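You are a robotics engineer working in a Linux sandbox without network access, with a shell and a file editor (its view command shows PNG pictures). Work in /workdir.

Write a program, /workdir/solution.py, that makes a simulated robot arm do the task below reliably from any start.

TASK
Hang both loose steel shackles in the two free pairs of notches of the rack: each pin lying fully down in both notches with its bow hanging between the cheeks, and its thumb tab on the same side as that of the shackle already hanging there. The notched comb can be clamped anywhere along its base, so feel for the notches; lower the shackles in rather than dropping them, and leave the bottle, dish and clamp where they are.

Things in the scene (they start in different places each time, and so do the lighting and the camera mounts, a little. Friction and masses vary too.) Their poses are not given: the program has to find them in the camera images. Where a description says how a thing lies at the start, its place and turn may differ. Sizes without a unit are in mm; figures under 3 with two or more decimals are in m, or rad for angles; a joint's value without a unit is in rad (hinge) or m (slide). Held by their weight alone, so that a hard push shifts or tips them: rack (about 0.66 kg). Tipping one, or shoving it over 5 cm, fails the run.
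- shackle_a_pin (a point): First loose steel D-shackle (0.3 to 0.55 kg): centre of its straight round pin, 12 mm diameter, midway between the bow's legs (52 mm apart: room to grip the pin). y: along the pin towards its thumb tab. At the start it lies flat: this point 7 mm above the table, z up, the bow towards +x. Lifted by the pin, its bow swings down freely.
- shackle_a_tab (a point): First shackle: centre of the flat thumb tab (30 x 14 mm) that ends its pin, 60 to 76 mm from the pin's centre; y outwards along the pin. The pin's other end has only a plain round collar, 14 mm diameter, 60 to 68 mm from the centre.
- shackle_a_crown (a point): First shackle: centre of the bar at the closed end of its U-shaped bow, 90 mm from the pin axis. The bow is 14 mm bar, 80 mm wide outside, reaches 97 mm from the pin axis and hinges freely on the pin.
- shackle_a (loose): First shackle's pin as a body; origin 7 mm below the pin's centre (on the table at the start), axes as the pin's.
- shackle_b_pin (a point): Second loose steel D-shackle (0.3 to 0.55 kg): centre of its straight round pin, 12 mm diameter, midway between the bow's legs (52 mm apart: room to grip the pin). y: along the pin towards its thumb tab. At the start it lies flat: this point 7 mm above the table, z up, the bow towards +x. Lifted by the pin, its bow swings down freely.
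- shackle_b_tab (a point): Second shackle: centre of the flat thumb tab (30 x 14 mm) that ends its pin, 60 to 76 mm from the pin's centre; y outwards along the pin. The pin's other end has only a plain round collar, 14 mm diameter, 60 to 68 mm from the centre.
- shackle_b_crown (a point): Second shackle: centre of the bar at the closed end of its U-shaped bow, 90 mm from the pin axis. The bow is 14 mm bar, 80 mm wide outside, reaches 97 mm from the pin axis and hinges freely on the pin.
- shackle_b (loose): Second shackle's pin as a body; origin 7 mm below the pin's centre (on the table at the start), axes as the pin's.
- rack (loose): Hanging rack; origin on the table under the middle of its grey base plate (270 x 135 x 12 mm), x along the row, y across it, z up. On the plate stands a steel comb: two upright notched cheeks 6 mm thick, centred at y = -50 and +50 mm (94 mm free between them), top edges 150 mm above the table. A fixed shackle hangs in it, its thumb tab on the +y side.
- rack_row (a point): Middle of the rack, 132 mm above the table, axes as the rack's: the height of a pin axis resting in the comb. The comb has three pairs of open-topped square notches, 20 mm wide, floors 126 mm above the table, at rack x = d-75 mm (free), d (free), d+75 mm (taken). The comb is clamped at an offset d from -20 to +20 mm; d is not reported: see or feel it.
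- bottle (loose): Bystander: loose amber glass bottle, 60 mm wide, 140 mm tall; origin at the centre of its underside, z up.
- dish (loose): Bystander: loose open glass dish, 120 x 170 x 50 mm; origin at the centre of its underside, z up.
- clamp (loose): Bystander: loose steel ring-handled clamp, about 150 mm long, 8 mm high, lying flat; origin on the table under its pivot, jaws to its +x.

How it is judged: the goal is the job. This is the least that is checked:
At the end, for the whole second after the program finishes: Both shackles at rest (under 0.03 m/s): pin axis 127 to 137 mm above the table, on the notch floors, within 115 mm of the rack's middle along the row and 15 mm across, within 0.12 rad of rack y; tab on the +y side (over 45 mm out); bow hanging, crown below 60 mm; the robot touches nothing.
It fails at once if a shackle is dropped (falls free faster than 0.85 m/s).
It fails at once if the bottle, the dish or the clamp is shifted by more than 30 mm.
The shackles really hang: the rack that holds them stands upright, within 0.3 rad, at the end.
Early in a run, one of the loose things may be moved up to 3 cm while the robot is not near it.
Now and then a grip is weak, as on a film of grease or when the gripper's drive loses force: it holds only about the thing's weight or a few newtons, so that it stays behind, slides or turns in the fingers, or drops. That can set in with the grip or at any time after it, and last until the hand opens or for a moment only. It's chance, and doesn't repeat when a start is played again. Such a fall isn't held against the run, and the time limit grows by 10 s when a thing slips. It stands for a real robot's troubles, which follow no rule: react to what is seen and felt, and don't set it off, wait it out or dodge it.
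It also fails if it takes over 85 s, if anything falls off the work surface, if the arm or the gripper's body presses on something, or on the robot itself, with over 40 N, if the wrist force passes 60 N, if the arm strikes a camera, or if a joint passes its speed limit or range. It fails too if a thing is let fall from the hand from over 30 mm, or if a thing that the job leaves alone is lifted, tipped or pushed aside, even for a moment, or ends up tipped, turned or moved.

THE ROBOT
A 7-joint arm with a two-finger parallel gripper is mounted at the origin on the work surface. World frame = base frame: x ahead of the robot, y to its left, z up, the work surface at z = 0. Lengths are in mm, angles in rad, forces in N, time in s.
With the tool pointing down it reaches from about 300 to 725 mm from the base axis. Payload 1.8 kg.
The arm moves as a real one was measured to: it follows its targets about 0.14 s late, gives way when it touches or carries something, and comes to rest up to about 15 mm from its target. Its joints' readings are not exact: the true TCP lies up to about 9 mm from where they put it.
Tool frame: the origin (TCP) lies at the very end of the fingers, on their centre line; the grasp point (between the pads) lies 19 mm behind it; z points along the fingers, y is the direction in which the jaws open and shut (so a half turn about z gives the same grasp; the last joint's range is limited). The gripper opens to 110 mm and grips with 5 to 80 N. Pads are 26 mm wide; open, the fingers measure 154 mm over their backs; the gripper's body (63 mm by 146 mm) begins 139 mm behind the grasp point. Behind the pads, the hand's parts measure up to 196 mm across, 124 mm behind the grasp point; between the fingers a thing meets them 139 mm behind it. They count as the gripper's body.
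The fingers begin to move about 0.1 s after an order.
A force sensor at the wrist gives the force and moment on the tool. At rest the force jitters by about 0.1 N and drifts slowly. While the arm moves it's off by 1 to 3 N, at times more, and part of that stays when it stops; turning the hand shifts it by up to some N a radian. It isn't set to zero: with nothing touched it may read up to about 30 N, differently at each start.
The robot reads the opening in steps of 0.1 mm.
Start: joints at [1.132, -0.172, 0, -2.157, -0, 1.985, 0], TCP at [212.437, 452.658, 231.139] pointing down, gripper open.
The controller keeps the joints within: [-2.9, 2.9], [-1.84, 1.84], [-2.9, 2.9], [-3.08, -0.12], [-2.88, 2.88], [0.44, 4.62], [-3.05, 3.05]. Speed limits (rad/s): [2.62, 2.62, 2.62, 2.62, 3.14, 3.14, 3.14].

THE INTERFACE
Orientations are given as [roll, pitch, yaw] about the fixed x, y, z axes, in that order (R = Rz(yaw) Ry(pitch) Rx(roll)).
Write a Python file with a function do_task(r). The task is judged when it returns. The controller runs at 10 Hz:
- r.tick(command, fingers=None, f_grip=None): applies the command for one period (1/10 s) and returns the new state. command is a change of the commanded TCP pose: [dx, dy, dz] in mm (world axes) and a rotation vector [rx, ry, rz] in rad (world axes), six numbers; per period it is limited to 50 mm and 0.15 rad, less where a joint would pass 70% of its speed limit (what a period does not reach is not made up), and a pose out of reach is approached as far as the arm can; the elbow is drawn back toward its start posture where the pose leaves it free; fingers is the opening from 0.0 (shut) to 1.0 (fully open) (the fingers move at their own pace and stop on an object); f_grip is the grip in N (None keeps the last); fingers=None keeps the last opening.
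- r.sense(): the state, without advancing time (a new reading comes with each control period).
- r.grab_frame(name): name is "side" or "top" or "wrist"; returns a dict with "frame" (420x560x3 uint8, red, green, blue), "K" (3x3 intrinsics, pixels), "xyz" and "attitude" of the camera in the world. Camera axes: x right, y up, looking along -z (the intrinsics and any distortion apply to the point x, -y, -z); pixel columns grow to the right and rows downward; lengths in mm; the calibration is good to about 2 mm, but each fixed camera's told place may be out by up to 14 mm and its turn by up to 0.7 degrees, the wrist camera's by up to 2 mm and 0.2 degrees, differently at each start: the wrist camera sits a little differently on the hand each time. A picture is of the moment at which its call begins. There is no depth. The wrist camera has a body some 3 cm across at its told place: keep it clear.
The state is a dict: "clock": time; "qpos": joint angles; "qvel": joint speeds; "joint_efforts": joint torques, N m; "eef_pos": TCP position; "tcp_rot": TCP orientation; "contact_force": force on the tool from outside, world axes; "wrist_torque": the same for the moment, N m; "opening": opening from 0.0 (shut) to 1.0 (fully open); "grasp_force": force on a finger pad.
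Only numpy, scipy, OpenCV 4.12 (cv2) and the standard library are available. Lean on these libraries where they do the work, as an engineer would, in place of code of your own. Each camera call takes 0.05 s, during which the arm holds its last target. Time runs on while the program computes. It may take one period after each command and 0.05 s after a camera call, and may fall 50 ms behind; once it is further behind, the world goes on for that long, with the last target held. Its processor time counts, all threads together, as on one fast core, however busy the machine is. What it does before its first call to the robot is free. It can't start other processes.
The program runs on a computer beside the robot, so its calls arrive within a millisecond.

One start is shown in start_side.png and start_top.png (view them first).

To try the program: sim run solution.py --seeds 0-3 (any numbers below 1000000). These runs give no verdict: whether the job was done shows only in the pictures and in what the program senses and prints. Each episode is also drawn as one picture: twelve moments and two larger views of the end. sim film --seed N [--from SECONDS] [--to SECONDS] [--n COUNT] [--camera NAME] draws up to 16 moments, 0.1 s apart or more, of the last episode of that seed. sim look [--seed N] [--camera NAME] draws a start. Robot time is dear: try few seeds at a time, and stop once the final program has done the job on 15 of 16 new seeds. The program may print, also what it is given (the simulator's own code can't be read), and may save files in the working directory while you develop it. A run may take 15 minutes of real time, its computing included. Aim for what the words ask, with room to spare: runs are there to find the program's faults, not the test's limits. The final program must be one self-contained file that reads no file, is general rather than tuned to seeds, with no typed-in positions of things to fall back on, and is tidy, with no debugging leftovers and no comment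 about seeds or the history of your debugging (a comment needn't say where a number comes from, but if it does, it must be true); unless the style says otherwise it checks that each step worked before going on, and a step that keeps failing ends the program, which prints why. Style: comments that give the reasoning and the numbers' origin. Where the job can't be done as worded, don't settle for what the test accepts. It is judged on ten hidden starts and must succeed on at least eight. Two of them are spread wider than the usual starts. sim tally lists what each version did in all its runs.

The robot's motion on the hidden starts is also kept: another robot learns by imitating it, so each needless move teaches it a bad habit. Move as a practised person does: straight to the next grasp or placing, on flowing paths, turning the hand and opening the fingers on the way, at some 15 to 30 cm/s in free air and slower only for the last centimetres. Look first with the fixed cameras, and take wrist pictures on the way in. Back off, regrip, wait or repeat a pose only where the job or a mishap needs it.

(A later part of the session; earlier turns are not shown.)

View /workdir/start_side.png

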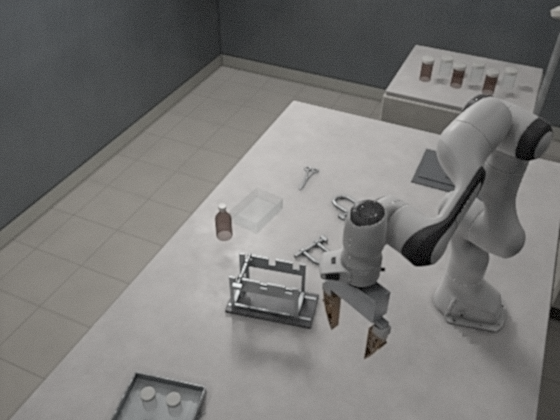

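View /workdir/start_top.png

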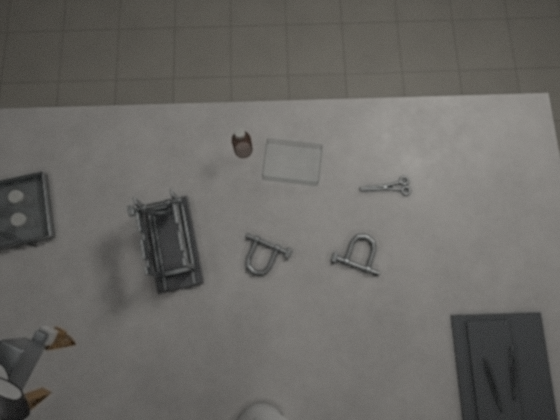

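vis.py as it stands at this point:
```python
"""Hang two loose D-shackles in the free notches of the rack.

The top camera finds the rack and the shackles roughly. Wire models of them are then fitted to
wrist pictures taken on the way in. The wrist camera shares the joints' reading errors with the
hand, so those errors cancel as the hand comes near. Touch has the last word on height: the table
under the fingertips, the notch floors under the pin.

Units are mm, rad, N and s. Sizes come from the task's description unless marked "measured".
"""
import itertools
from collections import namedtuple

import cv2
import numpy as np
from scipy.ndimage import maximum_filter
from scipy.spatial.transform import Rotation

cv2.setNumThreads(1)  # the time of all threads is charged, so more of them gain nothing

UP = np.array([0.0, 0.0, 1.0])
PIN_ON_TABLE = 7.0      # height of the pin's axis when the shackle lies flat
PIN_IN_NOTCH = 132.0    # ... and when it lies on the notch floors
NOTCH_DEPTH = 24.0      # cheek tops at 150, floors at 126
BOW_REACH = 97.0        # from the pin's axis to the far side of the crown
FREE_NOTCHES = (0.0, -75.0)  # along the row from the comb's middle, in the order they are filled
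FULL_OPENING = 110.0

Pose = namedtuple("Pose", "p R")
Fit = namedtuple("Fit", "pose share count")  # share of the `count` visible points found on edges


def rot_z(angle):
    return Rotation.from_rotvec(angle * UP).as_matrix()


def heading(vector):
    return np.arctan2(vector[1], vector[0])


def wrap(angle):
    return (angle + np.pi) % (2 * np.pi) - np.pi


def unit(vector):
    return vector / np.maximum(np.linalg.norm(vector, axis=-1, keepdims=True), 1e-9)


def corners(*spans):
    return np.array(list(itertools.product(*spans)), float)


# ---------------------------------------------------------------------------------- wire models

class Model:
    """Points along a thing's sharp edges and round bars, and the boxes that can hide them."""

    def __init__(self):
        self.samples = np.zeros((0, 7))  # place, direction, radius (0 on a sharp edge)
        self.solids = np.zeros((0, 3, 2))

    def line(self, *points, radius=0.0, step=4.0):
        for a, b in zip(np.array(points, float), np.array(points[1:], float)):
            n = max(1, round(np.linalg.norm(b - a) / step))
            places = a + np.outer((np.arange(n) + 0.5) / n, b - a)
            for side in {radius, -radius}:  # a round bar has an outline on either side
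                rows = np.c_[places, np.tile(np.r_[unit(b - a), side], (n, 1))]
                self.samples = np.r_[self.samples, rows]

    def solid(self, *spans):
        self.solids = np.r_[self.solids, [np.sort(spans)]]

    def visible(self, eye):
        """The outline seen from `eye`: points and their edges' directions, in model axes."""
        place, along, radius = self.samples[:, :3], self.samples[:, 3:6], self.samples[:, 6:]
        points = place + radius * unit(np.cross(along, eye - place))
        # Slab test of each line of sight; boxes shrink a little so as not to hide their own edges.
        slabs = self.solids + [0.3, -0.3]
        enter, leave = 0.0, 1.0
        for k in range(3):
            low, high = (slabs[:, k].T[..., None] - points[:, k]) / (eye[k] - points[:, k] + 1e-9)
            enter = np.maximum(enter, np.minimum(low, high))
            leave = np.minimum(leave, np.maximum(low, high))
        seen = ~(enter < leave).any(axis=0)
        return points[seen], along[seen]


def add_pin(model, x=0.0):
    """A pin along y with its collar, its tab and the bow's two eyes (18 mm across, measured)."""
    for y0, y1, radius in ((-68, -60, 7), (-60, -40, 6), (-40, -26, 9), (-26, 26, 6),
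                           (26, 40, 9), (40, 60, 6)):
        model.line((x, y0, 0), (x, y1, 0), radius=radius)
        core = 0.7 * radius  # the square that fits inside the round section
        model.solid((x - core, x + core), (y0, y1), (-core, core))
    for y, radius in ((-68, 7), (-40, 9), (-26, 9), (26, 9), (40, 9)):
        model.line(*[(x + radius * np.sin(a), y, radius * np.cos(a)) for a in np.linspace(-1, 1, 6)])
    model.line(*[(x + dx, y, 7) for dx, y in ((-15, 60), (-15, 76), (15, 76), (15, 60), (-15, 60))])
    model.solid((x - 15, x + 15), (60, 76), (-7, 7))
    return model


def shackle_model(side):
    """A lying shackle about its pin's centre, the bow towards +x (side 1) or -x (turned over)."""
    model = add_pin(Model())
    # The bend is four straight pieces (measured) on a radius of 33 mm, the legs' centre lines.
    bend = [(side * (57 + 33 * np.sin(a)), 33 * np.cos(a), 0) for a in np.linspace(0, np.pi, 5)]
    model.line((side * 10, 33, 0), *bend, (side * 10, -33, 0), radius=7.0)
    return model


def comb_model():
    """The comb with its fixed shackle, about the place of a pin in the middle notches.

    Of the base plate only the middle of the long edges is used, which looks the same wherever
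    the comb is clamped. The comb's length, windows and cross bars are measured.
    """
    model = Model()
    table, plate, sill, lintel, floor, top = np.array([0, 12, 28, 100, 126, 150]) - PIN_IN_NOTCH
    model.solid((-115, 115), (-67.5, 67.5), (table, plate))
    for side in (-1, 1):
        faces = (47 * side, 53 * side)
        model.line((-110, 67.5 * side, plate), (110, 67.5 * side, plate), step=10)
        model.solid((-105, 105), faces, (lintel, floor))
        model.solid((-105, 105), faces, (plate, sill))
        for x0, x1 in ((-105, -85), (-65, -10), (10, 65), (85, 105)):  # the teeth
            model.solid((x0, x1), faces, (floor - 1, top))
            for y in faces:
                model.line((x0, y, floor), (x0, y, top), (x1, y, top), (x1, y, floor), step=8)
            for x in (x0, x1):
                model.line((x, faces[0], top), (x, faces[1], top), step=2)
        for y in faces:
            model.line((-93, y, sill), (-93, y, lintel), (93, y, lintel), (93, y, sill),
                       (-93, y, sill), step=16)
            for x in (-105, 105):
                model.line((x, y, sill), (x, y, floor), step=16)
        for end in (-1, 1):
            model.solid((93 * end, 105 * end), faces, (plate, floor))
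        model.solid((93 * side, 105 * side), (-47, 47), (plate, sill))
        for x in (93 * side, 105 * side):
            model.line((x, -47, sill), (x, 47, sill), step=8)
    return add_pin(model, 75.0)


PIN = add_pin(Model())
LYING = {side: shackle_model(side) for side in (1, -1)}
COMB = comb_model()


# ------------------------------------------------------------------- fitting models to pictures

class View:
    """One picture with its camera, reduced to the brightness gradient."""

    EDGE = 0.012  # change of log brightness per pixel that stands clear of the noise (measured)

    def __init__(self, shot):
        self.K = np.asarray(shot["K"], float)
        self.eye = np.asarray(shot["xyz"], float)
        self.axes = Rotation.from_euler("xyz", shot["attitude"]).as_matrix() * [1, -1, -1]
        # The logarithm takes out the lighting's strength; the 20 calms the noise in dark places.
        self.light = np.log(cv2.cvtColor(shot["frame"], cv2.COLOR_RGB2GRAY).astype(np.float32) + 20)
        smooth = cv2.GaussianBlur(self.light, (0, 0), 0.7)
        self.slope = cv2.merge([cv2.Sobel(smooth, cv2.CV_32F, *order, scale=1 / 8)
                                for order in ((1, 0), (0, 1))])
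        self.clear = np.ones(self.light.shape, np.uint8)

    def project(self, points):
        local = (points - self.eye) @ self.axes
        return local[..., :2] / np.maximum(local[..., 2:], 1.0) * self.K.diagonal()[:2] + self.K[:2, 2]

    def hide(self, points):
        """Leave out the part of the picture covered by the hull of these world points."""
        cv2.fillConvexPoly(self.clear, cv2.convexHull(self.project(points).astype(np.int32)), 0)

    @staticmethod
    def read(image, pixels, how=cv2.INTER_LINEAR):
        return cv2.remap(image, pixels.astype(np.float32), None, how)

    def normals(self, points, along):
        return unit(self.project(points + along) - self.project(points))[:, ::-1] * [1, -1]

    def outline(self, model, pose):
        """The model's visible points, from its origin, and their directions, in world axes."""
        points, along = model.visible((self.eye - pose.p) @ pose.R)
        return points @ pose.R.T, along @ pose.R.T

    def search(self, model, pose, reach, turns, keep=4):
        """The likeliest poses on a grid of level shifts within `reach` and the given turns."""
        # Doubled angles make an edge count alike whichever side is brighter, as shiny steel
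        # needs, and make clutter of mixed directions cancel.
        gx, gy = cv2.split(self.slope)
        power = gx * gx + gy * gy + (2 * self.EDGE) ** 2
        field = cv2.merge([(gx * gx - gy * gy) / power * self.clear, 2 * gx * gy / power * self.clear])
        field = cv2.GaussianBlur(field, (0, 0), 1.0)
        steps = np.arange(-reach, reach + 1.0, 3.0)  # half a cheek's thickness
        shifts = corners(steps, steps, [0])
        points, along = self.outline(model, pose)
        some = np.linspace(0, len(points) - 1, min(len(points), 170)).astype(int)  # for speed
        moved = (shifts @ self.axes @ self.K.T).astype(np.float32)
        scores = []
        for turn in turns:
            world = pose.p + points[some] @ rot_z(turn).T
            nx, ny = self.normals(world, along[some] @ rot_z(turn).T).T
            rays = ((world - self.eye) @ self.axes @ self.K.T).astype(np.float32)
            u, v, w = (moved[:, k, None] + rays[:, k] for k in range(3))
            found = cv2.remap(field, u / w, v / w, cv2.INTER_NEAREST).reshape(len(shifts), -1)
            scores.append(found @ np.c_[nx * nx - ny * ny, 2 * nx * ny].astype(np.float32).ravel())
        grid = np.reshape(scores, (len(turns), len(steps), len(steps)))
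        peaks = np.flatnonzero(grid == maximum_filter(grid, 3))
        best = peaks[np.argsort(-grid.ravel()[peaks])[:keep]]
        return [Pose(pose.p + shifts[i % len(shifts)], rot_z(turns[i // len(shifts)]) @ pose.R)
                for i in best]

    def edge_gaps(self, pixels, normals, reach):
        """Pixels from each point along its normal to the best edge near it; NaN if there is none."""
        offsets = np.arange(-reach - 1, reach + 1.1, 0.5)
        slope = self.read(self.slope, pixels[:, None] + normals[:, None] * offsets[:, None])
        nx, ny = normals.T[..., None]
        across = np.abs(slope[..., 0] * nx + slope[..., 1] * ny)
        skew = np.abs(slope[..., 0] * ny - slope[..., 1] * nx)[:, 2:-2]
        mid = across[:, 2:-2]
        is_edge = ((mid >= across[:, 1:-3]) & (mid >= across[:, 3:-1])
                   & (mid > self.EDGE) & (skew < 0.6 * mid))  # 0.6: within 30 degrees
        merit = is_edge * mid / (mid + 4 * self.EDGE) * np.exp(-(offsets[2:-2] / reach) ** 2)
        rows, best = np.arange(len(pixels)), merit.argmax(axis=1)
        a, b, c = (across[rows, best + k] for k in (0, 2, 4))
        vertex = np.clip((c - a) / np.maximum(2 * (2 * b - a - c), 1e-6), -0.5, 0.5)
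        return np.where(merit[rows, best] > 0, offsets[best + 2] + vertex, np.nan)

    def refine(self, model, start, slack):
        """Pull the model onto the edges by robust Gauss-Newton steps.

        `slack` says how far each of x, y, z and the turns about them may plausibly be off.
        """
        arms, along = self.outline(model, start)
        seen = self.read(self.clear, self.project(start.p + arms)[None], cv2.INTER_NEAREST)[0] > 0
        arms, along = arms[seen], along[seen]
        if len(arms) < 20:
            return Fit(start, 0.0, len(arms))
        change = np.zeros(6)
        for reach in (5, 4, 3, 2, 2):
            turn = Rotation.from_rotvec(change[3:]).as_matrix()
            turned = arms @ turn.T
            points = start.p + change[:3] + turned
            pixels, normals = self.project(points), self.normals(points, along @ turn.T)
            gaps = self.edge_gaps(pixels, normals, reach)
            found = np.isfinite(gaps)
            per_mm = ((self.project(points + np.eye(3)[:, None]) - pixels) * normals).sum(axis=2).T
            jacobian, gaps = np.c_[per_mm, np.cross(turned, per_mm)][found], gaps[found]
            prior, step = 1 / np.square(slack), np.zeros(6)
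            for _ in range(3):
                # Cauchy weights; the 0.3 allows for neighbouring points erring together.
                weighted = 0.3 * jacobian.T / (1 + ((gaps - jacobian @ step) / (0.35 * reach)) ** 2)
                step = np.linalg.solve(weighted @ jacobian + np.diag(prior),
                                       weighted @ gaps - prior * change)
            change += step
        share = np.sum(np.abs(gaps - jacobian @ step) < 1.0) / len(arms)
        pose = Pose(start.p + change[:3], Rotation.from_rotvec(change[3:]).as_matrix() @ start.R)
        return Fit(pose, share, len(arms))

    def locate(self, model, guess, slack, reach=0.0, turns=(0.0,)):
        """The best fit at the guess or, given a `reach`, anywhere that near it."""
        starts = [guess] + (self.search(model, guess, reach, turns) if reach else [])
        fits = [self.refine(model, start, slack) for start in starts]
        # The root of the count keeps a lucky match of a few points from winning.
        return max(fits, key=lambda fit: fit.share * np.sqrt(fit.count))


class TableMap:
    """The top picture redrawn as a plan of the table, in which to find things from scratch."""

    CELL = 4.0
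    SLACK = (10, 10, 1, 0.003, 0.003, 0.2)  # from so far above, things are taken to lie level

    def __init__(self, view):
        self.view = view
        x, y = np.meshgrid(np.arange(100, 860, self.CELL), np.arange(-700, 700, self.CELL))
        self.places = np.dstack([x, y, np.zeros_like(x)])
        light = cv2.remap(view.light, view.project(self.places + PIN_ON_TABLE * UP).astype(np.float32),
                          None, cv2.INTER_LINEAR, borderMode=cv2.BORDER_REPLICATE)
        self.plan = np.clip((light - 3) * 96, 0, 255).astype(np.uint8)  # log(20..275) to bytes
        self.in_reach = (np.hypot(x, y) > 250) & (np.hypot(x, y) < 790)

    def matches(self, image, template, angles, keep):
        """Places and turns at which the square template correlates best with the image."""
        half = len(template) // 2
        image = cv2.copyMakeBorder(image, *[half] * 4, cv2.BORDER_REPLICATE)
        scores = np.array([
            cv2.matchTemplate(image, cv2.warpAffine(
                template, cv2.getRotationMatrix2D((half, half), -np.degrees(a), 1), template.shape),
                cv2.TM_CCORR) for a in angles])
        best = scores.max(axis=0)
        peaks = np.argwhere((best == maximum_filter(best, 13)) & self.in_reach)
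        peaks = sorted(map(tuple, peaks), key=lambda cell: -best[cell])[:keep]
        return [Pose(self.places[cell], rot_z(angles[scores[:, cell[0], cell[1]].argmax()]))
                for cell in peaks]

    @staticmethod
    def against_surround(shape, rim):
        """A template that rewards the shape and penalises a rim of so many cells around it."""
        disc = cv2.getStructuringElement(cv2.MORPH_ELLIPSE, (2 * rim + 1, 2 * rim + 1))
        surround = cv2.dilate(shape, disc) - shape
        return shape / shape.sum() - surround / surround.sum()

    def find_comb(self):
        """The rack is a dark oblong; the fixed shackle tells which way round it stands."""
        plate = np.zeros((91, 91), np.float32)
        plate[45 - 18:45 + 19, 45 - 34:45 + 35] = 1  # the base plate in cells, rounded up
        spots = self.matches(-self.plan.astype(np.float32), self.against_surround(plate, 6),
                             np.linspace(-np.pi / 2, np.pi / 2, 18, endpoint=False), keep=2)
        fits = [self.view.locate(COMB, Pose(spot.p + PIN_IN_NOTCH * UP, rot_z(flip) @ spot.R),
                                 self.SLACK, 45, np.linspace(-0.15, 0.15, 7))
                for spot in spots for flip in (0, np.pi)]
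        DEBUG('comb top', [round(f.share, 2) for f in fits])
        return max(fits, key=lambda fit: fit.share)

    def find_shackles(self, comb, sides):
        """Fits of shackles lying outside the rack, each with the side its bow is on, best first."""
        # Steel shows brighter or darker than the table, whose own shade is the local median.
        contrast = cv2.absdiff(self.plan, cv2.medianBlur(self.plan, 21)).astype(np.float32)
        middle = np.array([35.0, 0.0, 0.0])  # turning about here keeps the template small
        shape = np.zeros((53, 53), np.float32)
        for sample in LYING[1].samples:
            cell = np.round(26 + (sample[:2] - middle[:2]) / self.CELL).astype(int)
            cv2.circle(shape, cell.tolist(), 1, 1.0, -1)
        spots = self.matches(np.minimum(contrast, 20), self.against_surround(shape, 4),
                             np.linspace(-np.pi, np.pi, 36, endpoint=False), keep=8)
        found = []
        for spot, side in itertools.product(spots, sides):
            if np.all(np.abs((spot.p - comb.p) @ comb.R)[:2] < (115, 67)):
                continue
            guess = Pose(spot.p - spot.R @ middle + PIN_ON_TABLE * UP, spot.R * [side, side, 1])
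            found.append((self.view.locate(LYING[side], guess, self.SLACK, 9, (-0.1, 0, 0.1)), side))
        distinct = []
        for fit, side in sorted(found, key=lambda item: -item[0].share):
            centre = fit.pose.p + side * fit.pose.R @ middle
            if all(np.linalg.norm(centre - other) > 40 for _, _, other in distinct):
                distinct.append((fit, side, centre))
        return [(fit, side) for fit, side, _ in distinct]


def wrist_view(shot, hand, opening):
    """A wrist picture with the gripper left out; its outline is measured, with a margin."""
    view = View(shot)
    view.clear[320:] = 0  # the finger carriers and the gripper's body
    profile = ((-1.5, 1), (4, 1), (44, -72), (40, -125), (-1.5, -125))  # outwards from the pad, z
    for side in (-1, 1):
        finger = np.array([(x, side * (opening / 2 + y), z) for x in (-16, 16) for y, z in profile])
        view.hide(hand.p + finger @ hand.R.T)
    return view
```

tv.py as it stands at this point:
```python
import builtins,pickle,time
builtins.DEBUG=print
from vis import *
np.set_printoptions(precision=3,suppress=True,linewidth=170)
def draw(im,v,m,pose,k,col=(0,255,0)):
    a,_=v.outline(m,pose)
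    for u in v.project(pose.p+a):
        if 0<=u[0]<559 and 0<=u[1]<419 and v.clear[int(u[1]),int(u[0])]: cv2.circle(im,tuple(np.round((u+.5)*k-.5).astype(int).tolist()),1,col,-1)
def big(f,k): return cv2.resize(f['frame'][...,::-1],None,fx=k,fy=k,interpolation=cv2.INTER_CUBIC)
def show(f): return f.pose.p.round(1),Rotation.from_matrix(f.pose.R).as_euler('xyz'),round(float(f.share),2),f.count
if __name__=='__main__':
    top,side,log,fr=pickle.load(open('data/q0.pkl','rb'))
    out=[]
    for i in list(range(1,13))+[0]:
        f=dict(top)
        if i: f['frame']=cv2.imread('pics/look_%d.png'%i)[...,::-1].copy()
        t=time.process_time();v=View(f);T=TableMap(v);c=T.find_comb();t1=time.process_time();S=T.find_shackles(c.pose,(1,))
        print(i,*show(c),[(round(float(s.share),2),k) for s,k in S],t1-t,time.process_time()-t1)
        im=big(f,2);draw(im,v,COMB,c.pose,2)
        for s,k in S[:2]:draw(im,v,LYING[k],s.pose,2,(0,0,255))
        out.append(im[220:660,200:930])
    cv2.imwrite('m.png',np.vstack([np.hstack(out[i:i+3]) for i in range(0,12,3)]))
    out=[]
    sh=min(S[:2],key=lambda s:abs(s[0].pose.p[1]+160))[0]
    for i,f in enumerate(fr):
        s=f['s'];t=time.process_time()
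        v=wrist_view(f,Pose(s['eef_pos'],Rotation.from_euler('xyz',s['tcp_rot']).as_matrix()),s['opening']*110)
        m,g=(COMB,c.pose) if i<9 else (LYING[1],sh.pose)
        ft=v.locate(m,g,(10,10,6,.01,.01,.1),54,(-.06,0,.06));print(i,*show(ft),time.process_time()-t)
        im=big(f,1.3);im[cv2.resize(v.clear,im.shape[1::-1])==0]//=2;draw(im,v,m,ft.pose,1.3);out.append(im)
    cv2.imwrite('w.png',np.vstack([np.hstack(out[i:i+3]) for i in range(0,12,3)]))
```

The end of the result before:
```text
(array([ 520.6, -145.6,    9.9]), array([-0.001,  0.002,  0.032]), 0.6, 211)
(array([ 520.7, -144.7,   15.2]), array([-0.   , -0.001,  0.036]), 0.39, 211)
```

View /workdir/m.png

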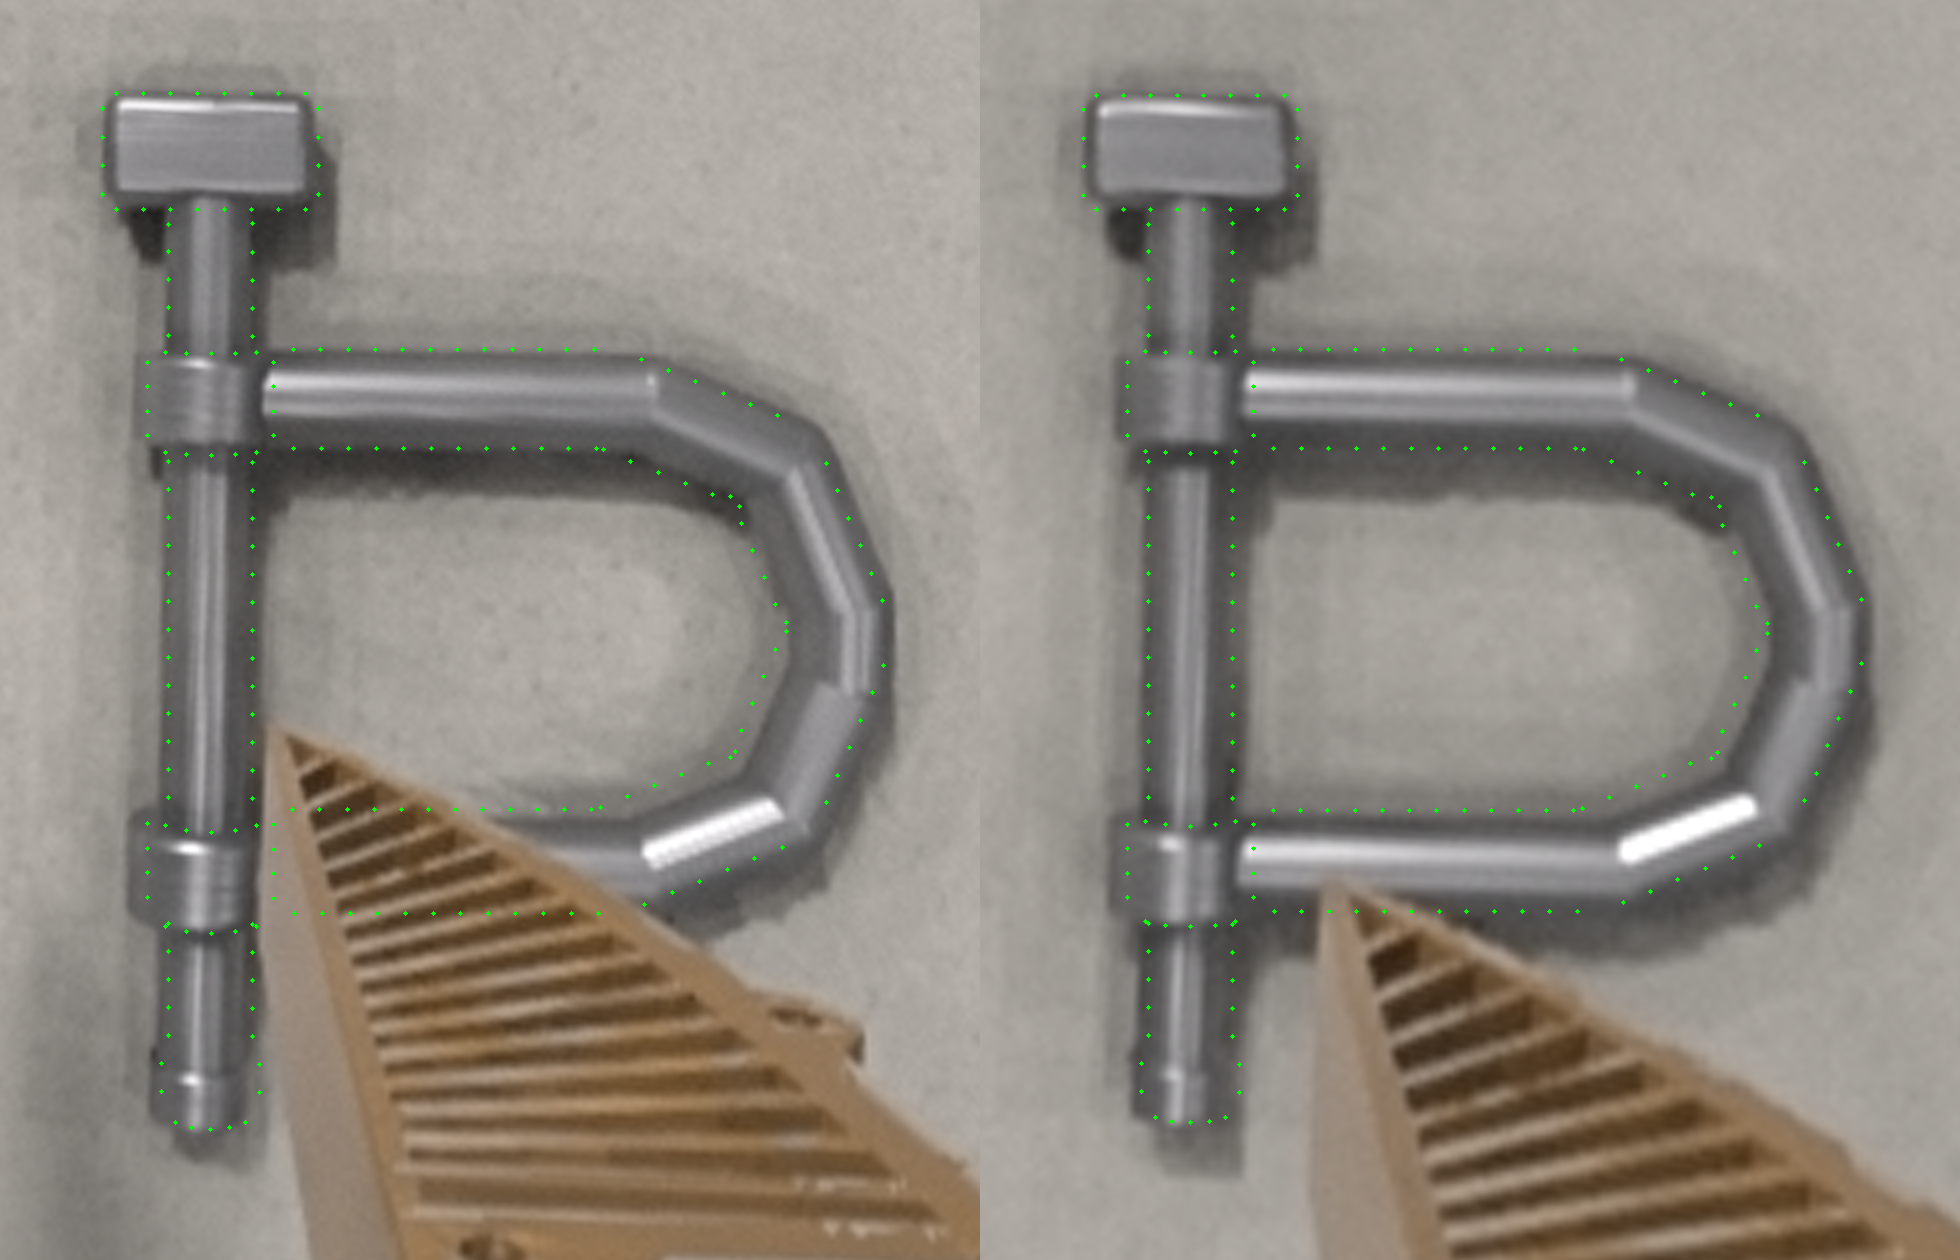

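```bash
cd /workdir; python3 - <<'E'
s=open('vis.py').read()
def rep(a,b):
    global s
    assert a in s,a
    s=s.replace(a,b)
rep('''        self.samples = np.zeros((0, 7))  # place, direction, radius (0 on a sharp edge)''','''        self.samples = np.zeros((0, 8))  # place, direction, radius (0 on a sharp edge), rim flag''')
rep('''    def line(self, *points, radius=0.0, step=4.0):
''','''    def line(self, *points, radius=0.0, step=4.0, rim=False):
        """Add an edge or a round bar. A `rim` is known to be darker than what lies outside it."""
''')
rep('''            for side in {radius, -radius}:  # a round bar has an outline on either side
                rows = np.c_[places, np.tile(np.r_[unit(b - a), side], (n, 1))]''','''            for side in (1, -1) if radius else (1,):  # a round bar has an outline on either side
                rows = np.c_[places, np.tile(np.r_[side * unit(b - a), radius, rim], (n, 1))]''')
rep("points and their edges' directions, in model axes","points, their edges' directions and their rim flags")
rep("self.samples[:, :3], self.samples[:, 3:6], self.samples[:, 6:]","np.hsplit(self.samples, [3, 6, 7])")
rep("place, along, radius =","place, along, radius, rim =")
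rep("return points[seen], along[seen]","return points[seen], along[seen], rim[seen] > 0")
rep("def add_pin(model, x=0.0):","def add_pin(model, x=0.0, rim=False):")
rep("18 mm across","20 mm across")
rep("-26, 9), (-26, 26, 6),","-26, 10), (-26, 26, 6),");rep("(26, 40, 9)","(26, 40, 10)")
rep("(-40, 9), (-26, 9), (26, 9), (40, 9)","(-40, 10), (-26, 10), (26, 10), (40, 10)")
rep("(x, y1, 0), radius=radius)","(x, y1, 0), radius=radius, rim=rim)")
rep('''    model.line(*[(x + dx, y, 7) for dx, y in ((-15, 60), (-15, 76), (15, 76), (15, 60), (-15, 60))])''','''    model.line((x + 15, 60, 6), (x + 15, 76, 6), (x - 15, 76, 6), (x - 15, 60, 6), step=3, rim=rim)
    model.line((x - 15, 60, 6), (x + 15, 60, 6))''')
rep("(60, 76), (-7, 7))","(60, 76), (-6, 6))  # 6 rather than 7: its edges are rounded")
rep('''    model = add_pin(Model())
    # The bend is four straight pieces (measured) on a radius of 33 mm, the legs' centre lines.
    bend = [(side * (57 + 33 * np.sin(a)), 33 * np.cos(a), 0) for a in np.linspace(0, np.pi, 5)]
    model.line((side * 10, 33, 0), *bend, (side * 10, -33, 0), radius=7.0)''','''    model = add_pin(Model(), rim=True)
    half = [(side * x, y, 0) for x, y in ((10, 33), (62, 33), (82, 23.5), (90, 6))]  # measured
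    model.line(*half, *[(x, -y, z) for x, y, z in half[::-1]], radius=7.0, rim=True)''')
rep('''"""The model's visible points, from its origin, and their directions, in world axes."""
        points, along =''','''"""Like Model.visible, but in world axes; the points are taken from the model's origin."""
        points, along, rim =''')
rep("return points @ pose.R.T, along @ pose.R.T","return points @ pose.R.T, along @ pose.R.T, rim")
rep("points, along = self.outline","points, along, _ = self.outline")
rep("def edge_gaps(self, pixels, normals, reach)","def edge_gaps(self, pixels, normals, rim, reach)")
rep("        across = np.abs(slope[..., 0] * nx + slope[..., 1] * ny)\n","        across = slope[..., 0] * nx + slope[..., 1] * ny\n        across = np.where(rim, np.maximum(across, 0), np.abs(across))  # rims ignore highlights\n")
rep("[:, ::-1] * [1, -1]","[:, ::-1] * [-1, 1]")
rep("arms, along = self.outline","arms, along, rim = self.outline")
rep("arms, along = arms[seen], along[seen]","arms, along, rim = arms[seen], along[seen], rim[seen]")
rep("self.edge_gaps(pixels, normals, reach)","self.edge_gaps(pixels, normals, rim, reach)")
rep("(44, -72), (40, -125)","(36, -72), (39, -125)")
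rep('''        self.K = np.asarray(shot["K"], float)''','''        self.frame = shot["frame"]
        self.K = np.asarray(shot["K"], float)''')
rep('''        light = cv2.remap(view.light, view.project(self.places + PIN_ON_TABLE * UP).astype(np.float32),
                          None, cv2.INTER_LINEAR, borderMode=cv2.BORDER_REPLICATE)
''','''        pixels = view.project(self.places + PIN_ON_TABLE * UP).astype(np.float32)
        light = cv2.remap(view.light, pixels, None, cv2.INTER_LINEAR, None, cv2.BORDER_REPLICATE)
        self.clear = view.read(view.clear, pixels, cv2.INTER_NEAREST)
''')
rep("The top picture redrawn","A picture from above redrawn")
rep("np.minimum(contrast, 20), self","np.minimum(contrast, 20) * self.clear, self")
rep('''    def find_shackles(''','''    def find_bottle(self):
        """The bottle is the largest dark red patch; None if there is no such patch."""
        colour = self.view.read(self.view.frame, self.view.project(self.places + 70 * UP))
        red, green, blue = cv2.split(colour.astype(np.float32))
        # Green lies nearer blue than red in the amber glass, unlike in the orange fingers.
        amber = (red > 1.2 * green) & (red - green > 1.5 * (green - blue))
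        cover = cv2.blur(amber.astype(np.float32), (15, 15))  # 15 cells: the bottle's width
        cell = np.unravel_index(cover.argmax(), cover.shape)
        return self.places[cell] if cover[cell] > 0.2 else None

    def find_shackles(''')
rep("np.arange(100, 860,","np.arange(100, 940,")
rep('''        return [(fit, side) for fit, side, _ in distinct]''','''        DEBUG('shackles', [(round(f.share, 2), f.count, k, f.pose.p.round()) for f, k, _ in distinct[:4]])
        return [Shackle(fit.pose, side) for fit, side, _ in distinct if convincing(fit)]''')
rep('''"""Fits of shackles lying outside the rack, each with the side its bow is on, best first."""''','''"""The shackles lying outside the rack with their bows on one of `sides`, clearest first."""''')
rep('''

def rot_z''','''Shackle = namedtuple("Shackle", "pose side")  # bow towards +x (1), -x (-1) or hanging (0)


def convincing(fit):
    return fit.share > 0.42 and fit.count > 80


def rot_z''')
rep('''PIN = add_pin(Model())
LYING = {side: shackle_model(side) for side in (1, -1)}''','''PIN = add_pin(Model())  # from above, a hanging bow hides under its pin
PIN_OVER_TABLE = add_pin(Model(), rim=True)
SHACKLE = {1: shackle_model(1), -1: shackle_model(-1), 0: PIN}''')
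s=s.replace('LYING[','SHACKLE[')
open('vis.py','w').write(s)
t=open('tv.py').read().replace('LYING','SHACKLE').replace('a,_=','a,_,_=').replace("[(round(float(s.share),2),k) for s,k in S]","T.find_bottle()").replace('s.pose,2,(0,0','s,2,(0,0').replace("s[0].pose.p[1]+160))[0]","s.pose.p[1]+160))")
open('tv.py','w').write(t)
E
OMP_NUM_THREADS=1 python3 tv.py | sed 's/np.float64//g' | grep -v '^comb'
cat > mot.py <<'E'


# --------------------------------------------------------------------------------------- motion

SPEED = 270.0       # mm/s in free air
DOWN_SPEED = 170.0  # on the way down, where the wrist pictures are taken
FEEL_SPEED = 25.0   # when about to touch
TURN_SPEED = 1.25   # rad/s, within the controller's 0.15 rad a period
RAMP = 0.6          # s to gain or lose speed: longer than the bow's swing, so as not to rock it
LEVEL = np.array([1.0, 1, 0, 1, 1, 1])  # a hand setting is x, y, z, tilt about x and y, and yaw
HEIGHT = 1 - LEVEL


class Mishap(Exception):
    """A step did not work; the shackle has to be found and taken again."""


class Stroke(namedtuple("Stroke", "change start duration")):
    """One smooth change of the hand's setting. Overlapping strokes add up to a flowing path."""

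    @property
    def end(self):
        return self.start + self.duration

    def left(self, time):
        """What is still to come at `time`: cosine ramps either side of a steady speed."""
        ramp = min(RAMP, self.duration / 2)

        def run_up(t):
            early = np.clip(t, 0, ramp)
            return (early - ramp / np.pi * np.sin(np.pi * early / ramp)) / 2 + np.maximum(t - ramp, 0)

        t, span = np.asarray(time) - self.start, self.duration - ramp
        return np.multiply.outer(1 - (run_up(t) - run_up(t - span)) / span, self.change)


def stroke(change, start, speed=SPEED):
    cruise = max(np.linalg.norm(change[:3]) / speed, np.linalg.norm(change[3:]) / TURN_SPEED)
    duration = cruise + RAMP if cruise > RAMP else 2 * np.sqrt(cruise * RAMP)
    return Stroke(change, start, max(duration, 0.3))


def hand_rotation(setting):
    tilt = Rotation.from_rotvec([setting[3], setting[4], 0]).as_matrix()
    return tilt @ rot_z(setting[5]) * [1, -1, -1]


def reachable_yaws(yaw, place, period):
    """The yaws equal to `yaw` up to `period` that the last joint allows above `place`."""
    # Pointing down, joint 7 is the place's bearing less the yaw; 2.8 stays clear of its 3.05.
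    options = wrap(yaw) + period * np.arange(-2, 3)
    return options[np.abs(heading(place) - options) < 2.8]


class Arm:
    """Plays the planned strokes and trims out the arm's standing error."""

    LAG = 0.15  # s by which the arm follows its targets (measured)

    def __init__(self, robot):
        self.robot = robot
        self.state = robot.sense()
        self.goal = np.r_[self.hand.p, 0, 0, heading(self.hand.R[:, 0])]
        self.sent = self.hand
        self.strokes = []
        self.trim = np.zeros(6)
        self.opening_order = FULL_OPENING

    @property
    def now(self):
        return self.robot.sense()["clock"]

    @property
    def hand(self):
        return Pose(np.array(self.state["eef_pos"]),
                    Rotation.from_euler("xyz", self.state["tcp_rot"]).as_matrix())

    @property
    def opening(self):
        return self.state["opening"] * FULL_OPENING

    @property
    def force(self):
        return np.array(self.state["contact_force"])

    @property
    def busy(self):
        return any(self.now < s.end + self.LAG for s in self.strokes)

    def planned(self, time, *extra):
        """The setting that the strokes, and any `extra` ones under trial, give at `time`."""
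        return (self.goal + sum(s.change for s in extra)
                - sum(s.left(time) for s in (*self.strokes, *extra)))

    def add(self, *strokes):
        self.strokes += strokes
        self.goal = self.goal + sum(s.change for s in strokes)

    def steer(self, goal):
        """Bend the path under way so that it ends at `goal`."""
        self.add(stroke(goal - self.goal, self.now))

    def brake(self):
        """Drop the plan and run out smoothly."""
        here = self.planned(self.now)
        run_out = self.planned(self.now + 0.1) - here
        self.strokes, self.goal = [], here
        self.add(Stroke(2 * run_out, self.now - 0.2, 0.4))  # the second half of a stroke
        self.goal = here + run_out

    def rest(self):
        """Drop the plan and stay at the height reached, which takes the pressure off a contact."""
        self.goal = self.planned(self.now) * LEVEL + self.hand.p[2] * HEIGHT
        self.strokes = []

    def tick(self, trimming=1.0):
        """One control period. `trimming` is zero for directions in which the hand is held fast."""
        setting = self.planned(self.now + 0.1) + self.trim
        shift = setting[:3] - self.sent.p
        turn = Rotation.from_matrix(hand_rotation(setting) @ self.sent.R.T).as_rotvec()
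        # Keeping within the controller's limits keeps our record of its target true.
        shift *= 45 / max(45, np.linalg.norm(shift))
        turn *= 0.149 / max(0.149, np.linalg.norm(turn))
        self.sent = Pose(self.sent.p + shift, Rotation.from_rotvec(turn).as_matrix() @ self.sent.R)
        self.state = self.robot.tick([*shift, *turn], self.opening_order / FULL_OPENING, GRIP)

        due = self.planned(self.now - self.LAG)
        error = np.r_[due[:3] - self.hand.p,
                      Rotation.from_matrix(hand_rotation(due) @ self.hand.R.T).as_rotvec()]
        # Along a fast-moving axis the error is mostly timing, which must not be trimmed in.
        pace = (self.planned(self.now) - self.planned(self.now - 0.3)) / 0.3
        trust = 1 / (1 + (pace / [80, 80, 80, 1, 1, 0.1]) ** 2)
        limit = np.array([25, 25, 25, 0.06, 0.06, 0.1])  # it rests up to about 15 mm off
        self.trim = np.clip(self.trim + 0.25 * trimming * trust * error, -limit, limit)
        TRACE(self, due, error)

    def dwell(self, seconds):
        for _ in range(round(seconds * 10)):
            self.tick(trimming=0.0)

    def look(self):
        """A wrist view, and the hand's pose at the moment it was taken."""
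        self.state = self.robot.sense()
        return wrist_view(self.robot.grab_frame("wrist"), self.hand, self.opening), self.hand


# -------------------------------------------------------------------------------------- the job

GRIP = 60.0           # N, over ten times the heaviest shackle's weight
GRASP_OPENING = 44.0  # 16 mm spare either side of the pin; the inner finger fits inside the bow
TOUCH = 4.0           # N, above the 1 to 3 N by which the sensor errs in motion
RACK_TOP = PIN_IN_NOTCH - 6 + NOTCH_DEPTH  # the bottle is 10 mm lower
LOOK_EVERY = 0.3      # s between wrist pictures; each one holds the arm for 0.05 s
ATTEMPTS = 4          # for each shackle
TIME_LIMIT = 85.0
# How far a fit may be off its guess: the joints' 9 mm, and their small error in tilt.
SLACK = (10, 10, 6, 0.01, 0.01, 0.1)
ASKEW_SLACK = (10, 10, 6, 0.1, 0.1, 0.1)  # for a pin that may have one end up on a cheek


class Job:
    def __init__(self, robot):
        self.robot = robot
        self.arm = Arm(robot)
        self.home = self.arm.goal
        self.comb = None    # its pose
        self.bottle = None  # its place
        self.held = None    # the gripped pin's pose in the tool frame

    def run(self):
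        loose = self.survey()
        for index, notch in enumerate(FREE_NOTCHES):
            plans = [(self.choose_yaw(order, FREE_NOTCHES[index:], self.arm.goal)[0], order)
                     for order in itertools.permutations(loose)]
            shackle, *loose = min(plans, key=lambda plan: plan[0])[1]
            self.hang(shackle, loose, FREE_NOTCHES[index:])
        while self.arm.busy:
            self.arm.tick()

    def top_map(self):
        return TableMap(View(self.robot.grab_frame("top")))

    def survey(self):
        for _ in range(ATTEMPTS):
            table = self.top_map()
            fit = table.find_comb()
            loose = table.find_shackles(fit.pose, sides=(1,))[:2]
            if fit.share > 0.36 and len(loose) == 2:
                self.comb, self.bottle = fit.pose, table.find_bottle()
                DEBUG('survey', fit, self.bottle)
                return loose
        raise Mishap("the top camera does not show the rack and two loose shackles")

    def hang(self, shackle, others, notches):
        """Hang one shackle in the first of `notches`, taking it again after a mishap."""
        for _ in range(ATTEMPTS):
            try:
                _, yaw = self.choose_yaw([shackle, *others], notches, self.arm.goal)
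                shackle = self.grasp(shackle, yaw)
                self.carry(shackle, notches[0])
                self.seat(notches[0])
                self.release(notches[0])
                return
            except Mishap as mishap:
                print(f"At {self.arm.now:.1f} s {mishap}; looking for the shackle.")
                shackle = self.find_again(others, notches[0])
                if self.is_seated(shackle.pose, notches[0]):
                    return
        raise Mishap(f"a shackle still does not hang after {ATTEMPTS} attempts")

    # ---- planning

    def notch_place(self, notch):
        return self.comb.p + notch * self.comb.R[:, 0]

    def hanging_yaws(self, tab, yaw, notch):
        """The hand's yaws that turn a tab, gripped at `yaw`, to the rack's +y side."""
        turn = heading(self.comb.R[:, 1]) - heading(tab)
        return reachable_yaws(yaw + turn, self.notch_place(notch), 2 * np.pi)

    def choose_yaw(self, shackles, notches, start):
        """The least travel, in seconds, to hang these in turn, and the first grasp's yaw for it."""
        if not shackles:
            return 0.0, None
        pin, options = shackles[0].pose, []
        for yaw in reachable_yaws(heading(pin.R[:, 1]), pin.p, np.pi):
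            for final in self.hanging_yaws(pin.R[:, 1], yaw, notches[0]):
                stops = np.array([start, [*pin.p, 0, 0, yaw],
                                  [*self.notch_place(notches[0]), 0, 0, final]])
                legs = np.diff(stops, axis=0)
                cost = np.sum(np.hypot(*legs.T[:2]) / SPEED + np.abs(legs[:, 5]) / TURN_SPEED)
                options.append((cost + self.choose_yaw(shackles[1:], notches[1:], stops[2])[0], yaw))
        if not options:
            raise Mishap("the wrist cannot turn the tab to the right side")
        return min(options)

    def when_clear(self, move, latest, below, around):
        """The stroke, put off until the path clears the rack and the bottle.

        The hand and its load need `below` mm under the TCP and `around` mm about it.
        """
        while move.start < latest:
            path = self.arm.planned(np.arange(move.start + 0.2, move.end, 0.05), move)[:, :3]
            near = np.all(np.abs((path - self.comb.p) @ self.comb.R)[:, :2]
                          < (105 + around, 53 + around), axis=1)
            if self.bottle is not None:
                near |= np.linalg.norm((path - self.bottle)[:, :2], axis=1) < 50 + around
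            if not np.any(near & (path[:, 2] < RACK_TOP + below)):
                break
            move = move._replace(start=move.start + 0.05)
        return move

    def plan_descent(self, down, feel):
        """Add the descent, running out into `feel` mm more at feeling speed."""
        self.arm.add(down, stroke(-feel * HEIGHT, down.end - RAMP, FEEL_SPEED))

    # ---- taking a shackle

    def grasp(self, shackle, yaw):
        """Come down astride the pin, correcting by sight, and grip. Returns the shackle as seen."""
        arm = self.arm
        # A lying pin is so low that the fingertips must go right down to the table: aim 15 mm
        # beyond it, and slow down as far before it. A hanging pin is taken by sight alone.
        depth, feel = (PIN_ON_TABLE + 15, 30) if shackle.side else (10, 0)

        def goal(pin):
            turn = wrap(2 * (heading(pin.R[:, 1]) - yaw)) / 2
            return np.r_[pin.p - depth * UP, 0, 0, yaw + turn]

        change = goal(shackle.pose) - arm.goal
        rising = max([arm.now] + [s.end for s in arm.strokes])
        across = self.when_clear(stroke(change * LEVEL, arm.now), rising, 20, 60)
        arm.add(across)
        down = stroke((change[2] + feel) * HEIGHT, 0, DOWN_SPEED)
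        # Ending 0.7 s after the level stroke leaves the last 80 mm straight down.
        down = down._replace(start=max(arm.now, across.end + 0.7 - down.duration))
        down = self.when_clear(down, across.end, 25, 60)
        self.plan_descent(down, feel)

        seen, next_look, forces = False, across.end - 0.7, [arm.force]
        while True:
            height = arm.hand.p[2] - shackle.pose.p[2]
            if height < 140:  # wide open until here, the fingers hide less of the shackle
                arm.opening_order = GRASP_OPENING
            if arm.now >= next_look and height > 22:
                view, _ = arm.look()
                next_look = arm.now + LOOK_EVERY - 0.05
                # At first allow for the top camera's error and for a shift of 30 mm.
                fit = view.locate(SHACKLE[shackle.side], shackle.pose, SLACK,
                                  *((6,) if seen else (57, np.linspace(-0.3, 0.3, 9))))
                DEBUG('shackle', fit, round(height))
                if convincing(fit):
                    seen, shackle = True, shackle._replace(pose=fit.pose)
                    arm.steer(goal(fit.pose))
            if not seen and height < 45 and arm.now > across.end:
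                raise Mishap("the wrist camera does not show the shackle where it was")
            arm.tick(trimming=1.0 if height > 10 else LEVEL)
            pushed = arm.force[2] - np.median(forces[-8:], axis=0)[2]
            forces.append(arm.force)
            if pushed > (TOUCH if height < 10 else 3 * TOUCH) or not arm.busy:
                break
        arm.rest()
        DEBUG('touch', arm.hand.p - shackle.pose.p, pushed)
        if arm.hand.p[2] > shackle.pose.p[2] + 3:
            raise Mishap("the fingers met something before they were astride the pin")
        arm.opening_order = 0.0
        for _ in range(10):
            before = arm.opening
            arm.dwell(0.1)
            if arm.opening < GRASP_OPENING / 2 and before - arm.opening < 1:
                break
        DEBUG('grip', arm.opening, arm.state["grasp_force"])
        if not 7 < arm.opening < 16:
            raise Mishap(f"the fingers closed to {arm.opening:.1f} mm, not on a 12 mm pin")
        # Closing has centred the pin between the pads and laid it along them.
        along, _, deep = (shackle.pose.p - arm.hand.p) @ arm.hand.R
        tab = np.sign(shackle.pose.R[:, 1] @ arm.hand.R[:, 0])
        self.held = Pose(np.array([along, 0, -PIN_ON_TABLE if shackle.side else deep]),
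                         np.array([[0, tab, 0], [tab, 0, 0], [0, 0, -1.0]]))
        return shackle

    # ---- carrying and hanging it

    def pin(self, hand):
        return Pose(hand.p + hand.R @ self.held.p, hand.R @ self.held.R)

    def pin_height(self, notch):
        """How far the held pin is above its seat."""
        return self.pin(self.arm.hand).p[2] - self.notch_place(notch)[2]

    def hold_on(self, trimming=1.0):
        self.arm.tick(trimming)
        if self.arm.opening < 5:
            raise Mishap("the shackle slipped out of the fingers")

    def setting_over(self, notch, height):
        """The hand's setting that holds the pin square across the rack, `height` over its seat."""
        yaw = self.arm.goal[5]
        tab = hand_rotation([0, 0, 0, 0, 0, yaw]) @ self.held.R[:, 1]
        setting = np.r_[np.zeros(5), yaw + wrap(heading(self.comb.R[:, 1]) - heading(tab))]
        if abs(setting[5] - yaw) > 1:  # a long turn must go the way round that the joint allows
            setting[5] = min(self.hanging_yaws(tab, yaw, notch), key=lambda y: abs(y - yaw),
                             default=setting[5])
        setting[:3] = self.notch_place(notch) + height * UP - hand_rotation(setting) @ self.held.p
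        return setting

    def sight_pin(self, view, hand):
        """Update where the pin sits in the fingers."""
        fit = view.locate(PIN_OVER_TABLE, self.pin(hand), (4, 4, 1, 0.03, 0.03, 0.02), 9)
        DEBUG('held', Fit(Pose((fit.pose.p - hand.p) @ hand.R, hand.R.T @ fit.pose.R), *fit[1:]))
        if convincing(fit):
            self.held = Pose((fit.pose.p - hand.p) @ hand.R, hand.R.T @ fit.pose.R)

    def sight_comb(self, view, seen):
        """Update the comb's pose; until it has been `seen` from close by, search widely."""
        fit = view.locate(COMB, self.comb, SLACK, *((6,) if seen else (57, np.linspace(-0.2, 0.2, 11))))
        DEBUG('comb', fit, self.arm.hand.p.round())
        found = convincing(fit) and fit.count > 150
        if found:
            self.comb = fit.pose
        return found

    def carry(self, shackle, notch):
        """Lift, swing over the rack and lower the bow between the cheeks, correcting by sight."""
        arm = self.arm
        # From the table the crown must pass 20 mm over the cheeks; on the rack only the pin must.
        over = NOTCH_DEPTH + 20 + (BOW_REACH - 6 if shackle.side else 10)
        overrun, feel = 12, 42  # aim past the floors, and be slow before the cheek tops
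        change = self.setting_over(notch, over) - arm.goal
        lift = stroke(change * HEIGHT, arm.now, 200)
        arm.add(lift)
        across = self.when_clear(stroke(change * LEVEL, arm.now + 0.8), lift.end, BOW_REACH + 8, 75)
        arm.add(across)
        self.plan_descent(stroke((feel - overrun - over) * HEIGHT, across.end - 0.25, 130), feel)

        seen, next_look = False, arm.now + 0.9
        while self.pin_height(notch) > NOTCH_DEPTH + 12 or arm.now < across.end:
            if arm.now >= next_look:
                view, hand = arm.look()
                next_look = max(arm.now + LOOK_EVERY - 0.05, across.end - 0.8)
                self.sight_pin(view, hand)
                if arm.now > across.end - 0.85:
                    pin = self.pin(hand)
                    view.hide(pin.p + corners((-17, 17), (-70, 78), (-8, 10)) @ pin.R.T)
                    view.hide(pin.p + corners((-22, 22), (-42, 42), (-BOW_REACH, 0)) @ pin.R.T)
                    seen |= self.sight_comb(view, seen)
                arm.steer(self.setting_over(notch, -overrun))
            self.hold_on()
            if not arm.busy:
                raise Mishap("the bow did not go down between the cheeks")

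    def feel_down(self):
        """Go on with the plan until the rack bears the pin; False if it never does."""
        forces = [self.arm.force[2]]
        while self.arm.busy:
            self.hold_on(trimming=LEVEL)
            if self.arm.force[2] - np.median(forces) > TOUCH + 2:
                self.arm.rest()
                return True
            forces.append(self.arm.force[2])
        return False

    def seat(self, notch):
        """Lower until the pin bears, and make sure by the height that it bears on the floors."""
        arm = self.arm
        if not self.feel_down():
            raise Mishap("the pin met no notch floor")
        DEBUG('seat', (self.pin(arm.hand).p - self.notch_place(notch)) @ self.comb.R)
        if self.pin_height(notch) > 8:
            raise Mishap("the pin stopped on the cheeks")

    def release(self, notch):
        """Let go, and check by sight on the way up that the shackle hangs as it should."""
        arm = self.arm
        pin = self.pin(arm.hand)
        arm.opening_order = GRASP_OPENING
        arm.dwell(0.2)
        start = arm.goal[2]
        arm.add(stroke(75 * HEIGHT, arm.now))
        while arm.busy and arm.hand.p[2] < start + 8:
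            arm.tick()
        view, _ = arm.look()
        self.sight_comb(view, True)
        fit = view.locate(PIN, pin, SLACK, 9)
        DEBUG('after', fit, (fit.pose.p - self.notch_place(notch)) @ self.comb.R)

    def is_seated(self, pin, notch):
        return False

    def find_again(self, others, notch):
        raise Mishap("todo")


def do_task(r):
    job = Job(r)
    try:
        job.run()
        print("Both shackles hang in their notches.")
    except Mishap as mishap:
        print(f"Stopped: {mishap}.")
E
cat > wrap.py <<'E'


import pickle as _pk, time as _tm
np.set_printoptions(precision=3,suppress=True,linewidth=200)
_L={'tr':[],'fr':[],'fits':[]}
def _f(a):
    if isinstance(a,Fit): return '%s %s sh=%.2f n=%d'%(a.pose.p.round(1),Rotation.from_matrix(a.pose.R).as_euler('xyz'),a.share,a.count)
    if isinstance(a,np.ndarray): return str(a.round(1))
    if isinstance(a,float): return '%.2f'%a
    return str(a).replace('np.float64','').replace('array','')
def DEBUG(*a):
    _L.setdefault('txt',[]).append('%.2f '%_L['r'].sense()['clock']+' '.join(map(_f,a)))
def TRACE(arm,due,err): _L['tr'].append((dict(arm.state),due,err,arm.trim))
_loc=View.locate
def _locate(self,model,*a,**k):
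    f=_loc(self,model,*a,**k)
    name=[n for n,m in dict(COMB=COMB,PIN=PIN,PT=PIN_OVER_TABLE,S1=SHACKLE[1],S2=SHACKLE[-1]).items() if m is model][0]
    _L['fits'].append((len(_L['fr'])-1,name,f.pose.p,f.pose.R,f.share,f.count));return f
View.locate=_locate
class _R:
    def __init__(s,r): s.r=r; s.sense=r.sense
    def tick(s,c,f=None,g=None):
        if 'SABOTAGE' in globals(): c,f,g=SABOTAGE(s.r.sense(),c,f,g)
        return s.r.tick(c,f,g)
    def grab_frame(s,n):
        st=s.r.sense();f=s.r.grab_frame(n);_L['fr'].append(dict(f,name=n,s=st));return f
_do=do_task
def do_task(r):
    _L['r']=r
    try: _do(_R(r))
    finally:
        R=_R(r);R.grab_frame('wrist');R.grab_frame('side');R.grab_frame('top')
        del _L['r'];tag='%d'%int(_L['fr'][0]['xyz'][0]*1000);print('tag',tag)
        for t in _L['txt']:
            if VERBOSE or t.split()[1] in('touch','grip','seat','after','again'): print(t)
        _pk.dump(_L,open('/workdir/data/r_%s.pkl'%tag,'wb'))
E
cat > tr.py <<'E'
import pickle,sys,numpy as np
np.set_printoptions(precision=3,suppress=True,linewidth=200)
L=pickle.load(open('data/r_%s.pkl'%sys.argv[1],'rb'));a,b=float(sys.argv[2]),float(sys.argv[3])
f0=L['tr'][0][0]['contact_force']
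o=[(float(t.split()[0])+.001,'   '+t) for t in L['txt']]
F=lambda v,f:' '.join(f%x for x in v)
if len(sys.argv)<5:
  for s,d,e,t in L['tr']: o.append((s['clock'],'%.2f | %s %.2f| e %s | %s| f %s | %.1f %.0f'%(s['clock'],F(s['eef_pos'],'%.0f'),d[5],F(e[:3],'%.1f'),F(e[3:]*1000,'%.0f'),F(s['contact_force']-f0,'%.1f'),s['opening']*110,s['grasp_force'])))
for t,x in sorted(o,key=lambda x:x[0]):
    if a<=t<=b: print(x)
E
cat > fr.py <<'E'
from tv import *
import sys
L=pickle.load(open('data/r_%s.pkl'%sys.argv[1],'rb'));a,b=float(sys.argv[2]),float(sys.argv[3]);out=[]
M=dict(COMB=COMB,PIN=PIN,PT=PIN,S1=SHACKLE[1],S2=SHACKLE[-1])
for i,f in enumerate(L['fr']):
    if not a<=f['s']['clock']<=b: continue
    v=View(f);im=big(f,1)
    for j,n,p,R,sh,c in L['fits']:
        if j==i and sh>.35: draw(im,v,M[n],Pose(p,R),1,(0,255,0) if n=='COMB' else (0,0,255))
    im=cv2.addWeighted(im,.45,big(f,1),.55,0)[:350,40:520].copy()
    cv2.putText(im,'%.2f'%f['s']['clock'],(5,20),0,.7,(255,0,0),2);out.append(im)
while len(out)%4: out.append(out[0]*0)
cv2.imwrite('m.png',np.vstack([np.hstack(out[i:i+4]) for i in range(0,len(out),4)]))
E
(cat vis.py mot.py wrap.py; echo VERBOSE=0) > dev.py; sim run dev.py --seeds 0; python3 tr.py 343053 0 30; python3 fr.py 343053 0 30
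```

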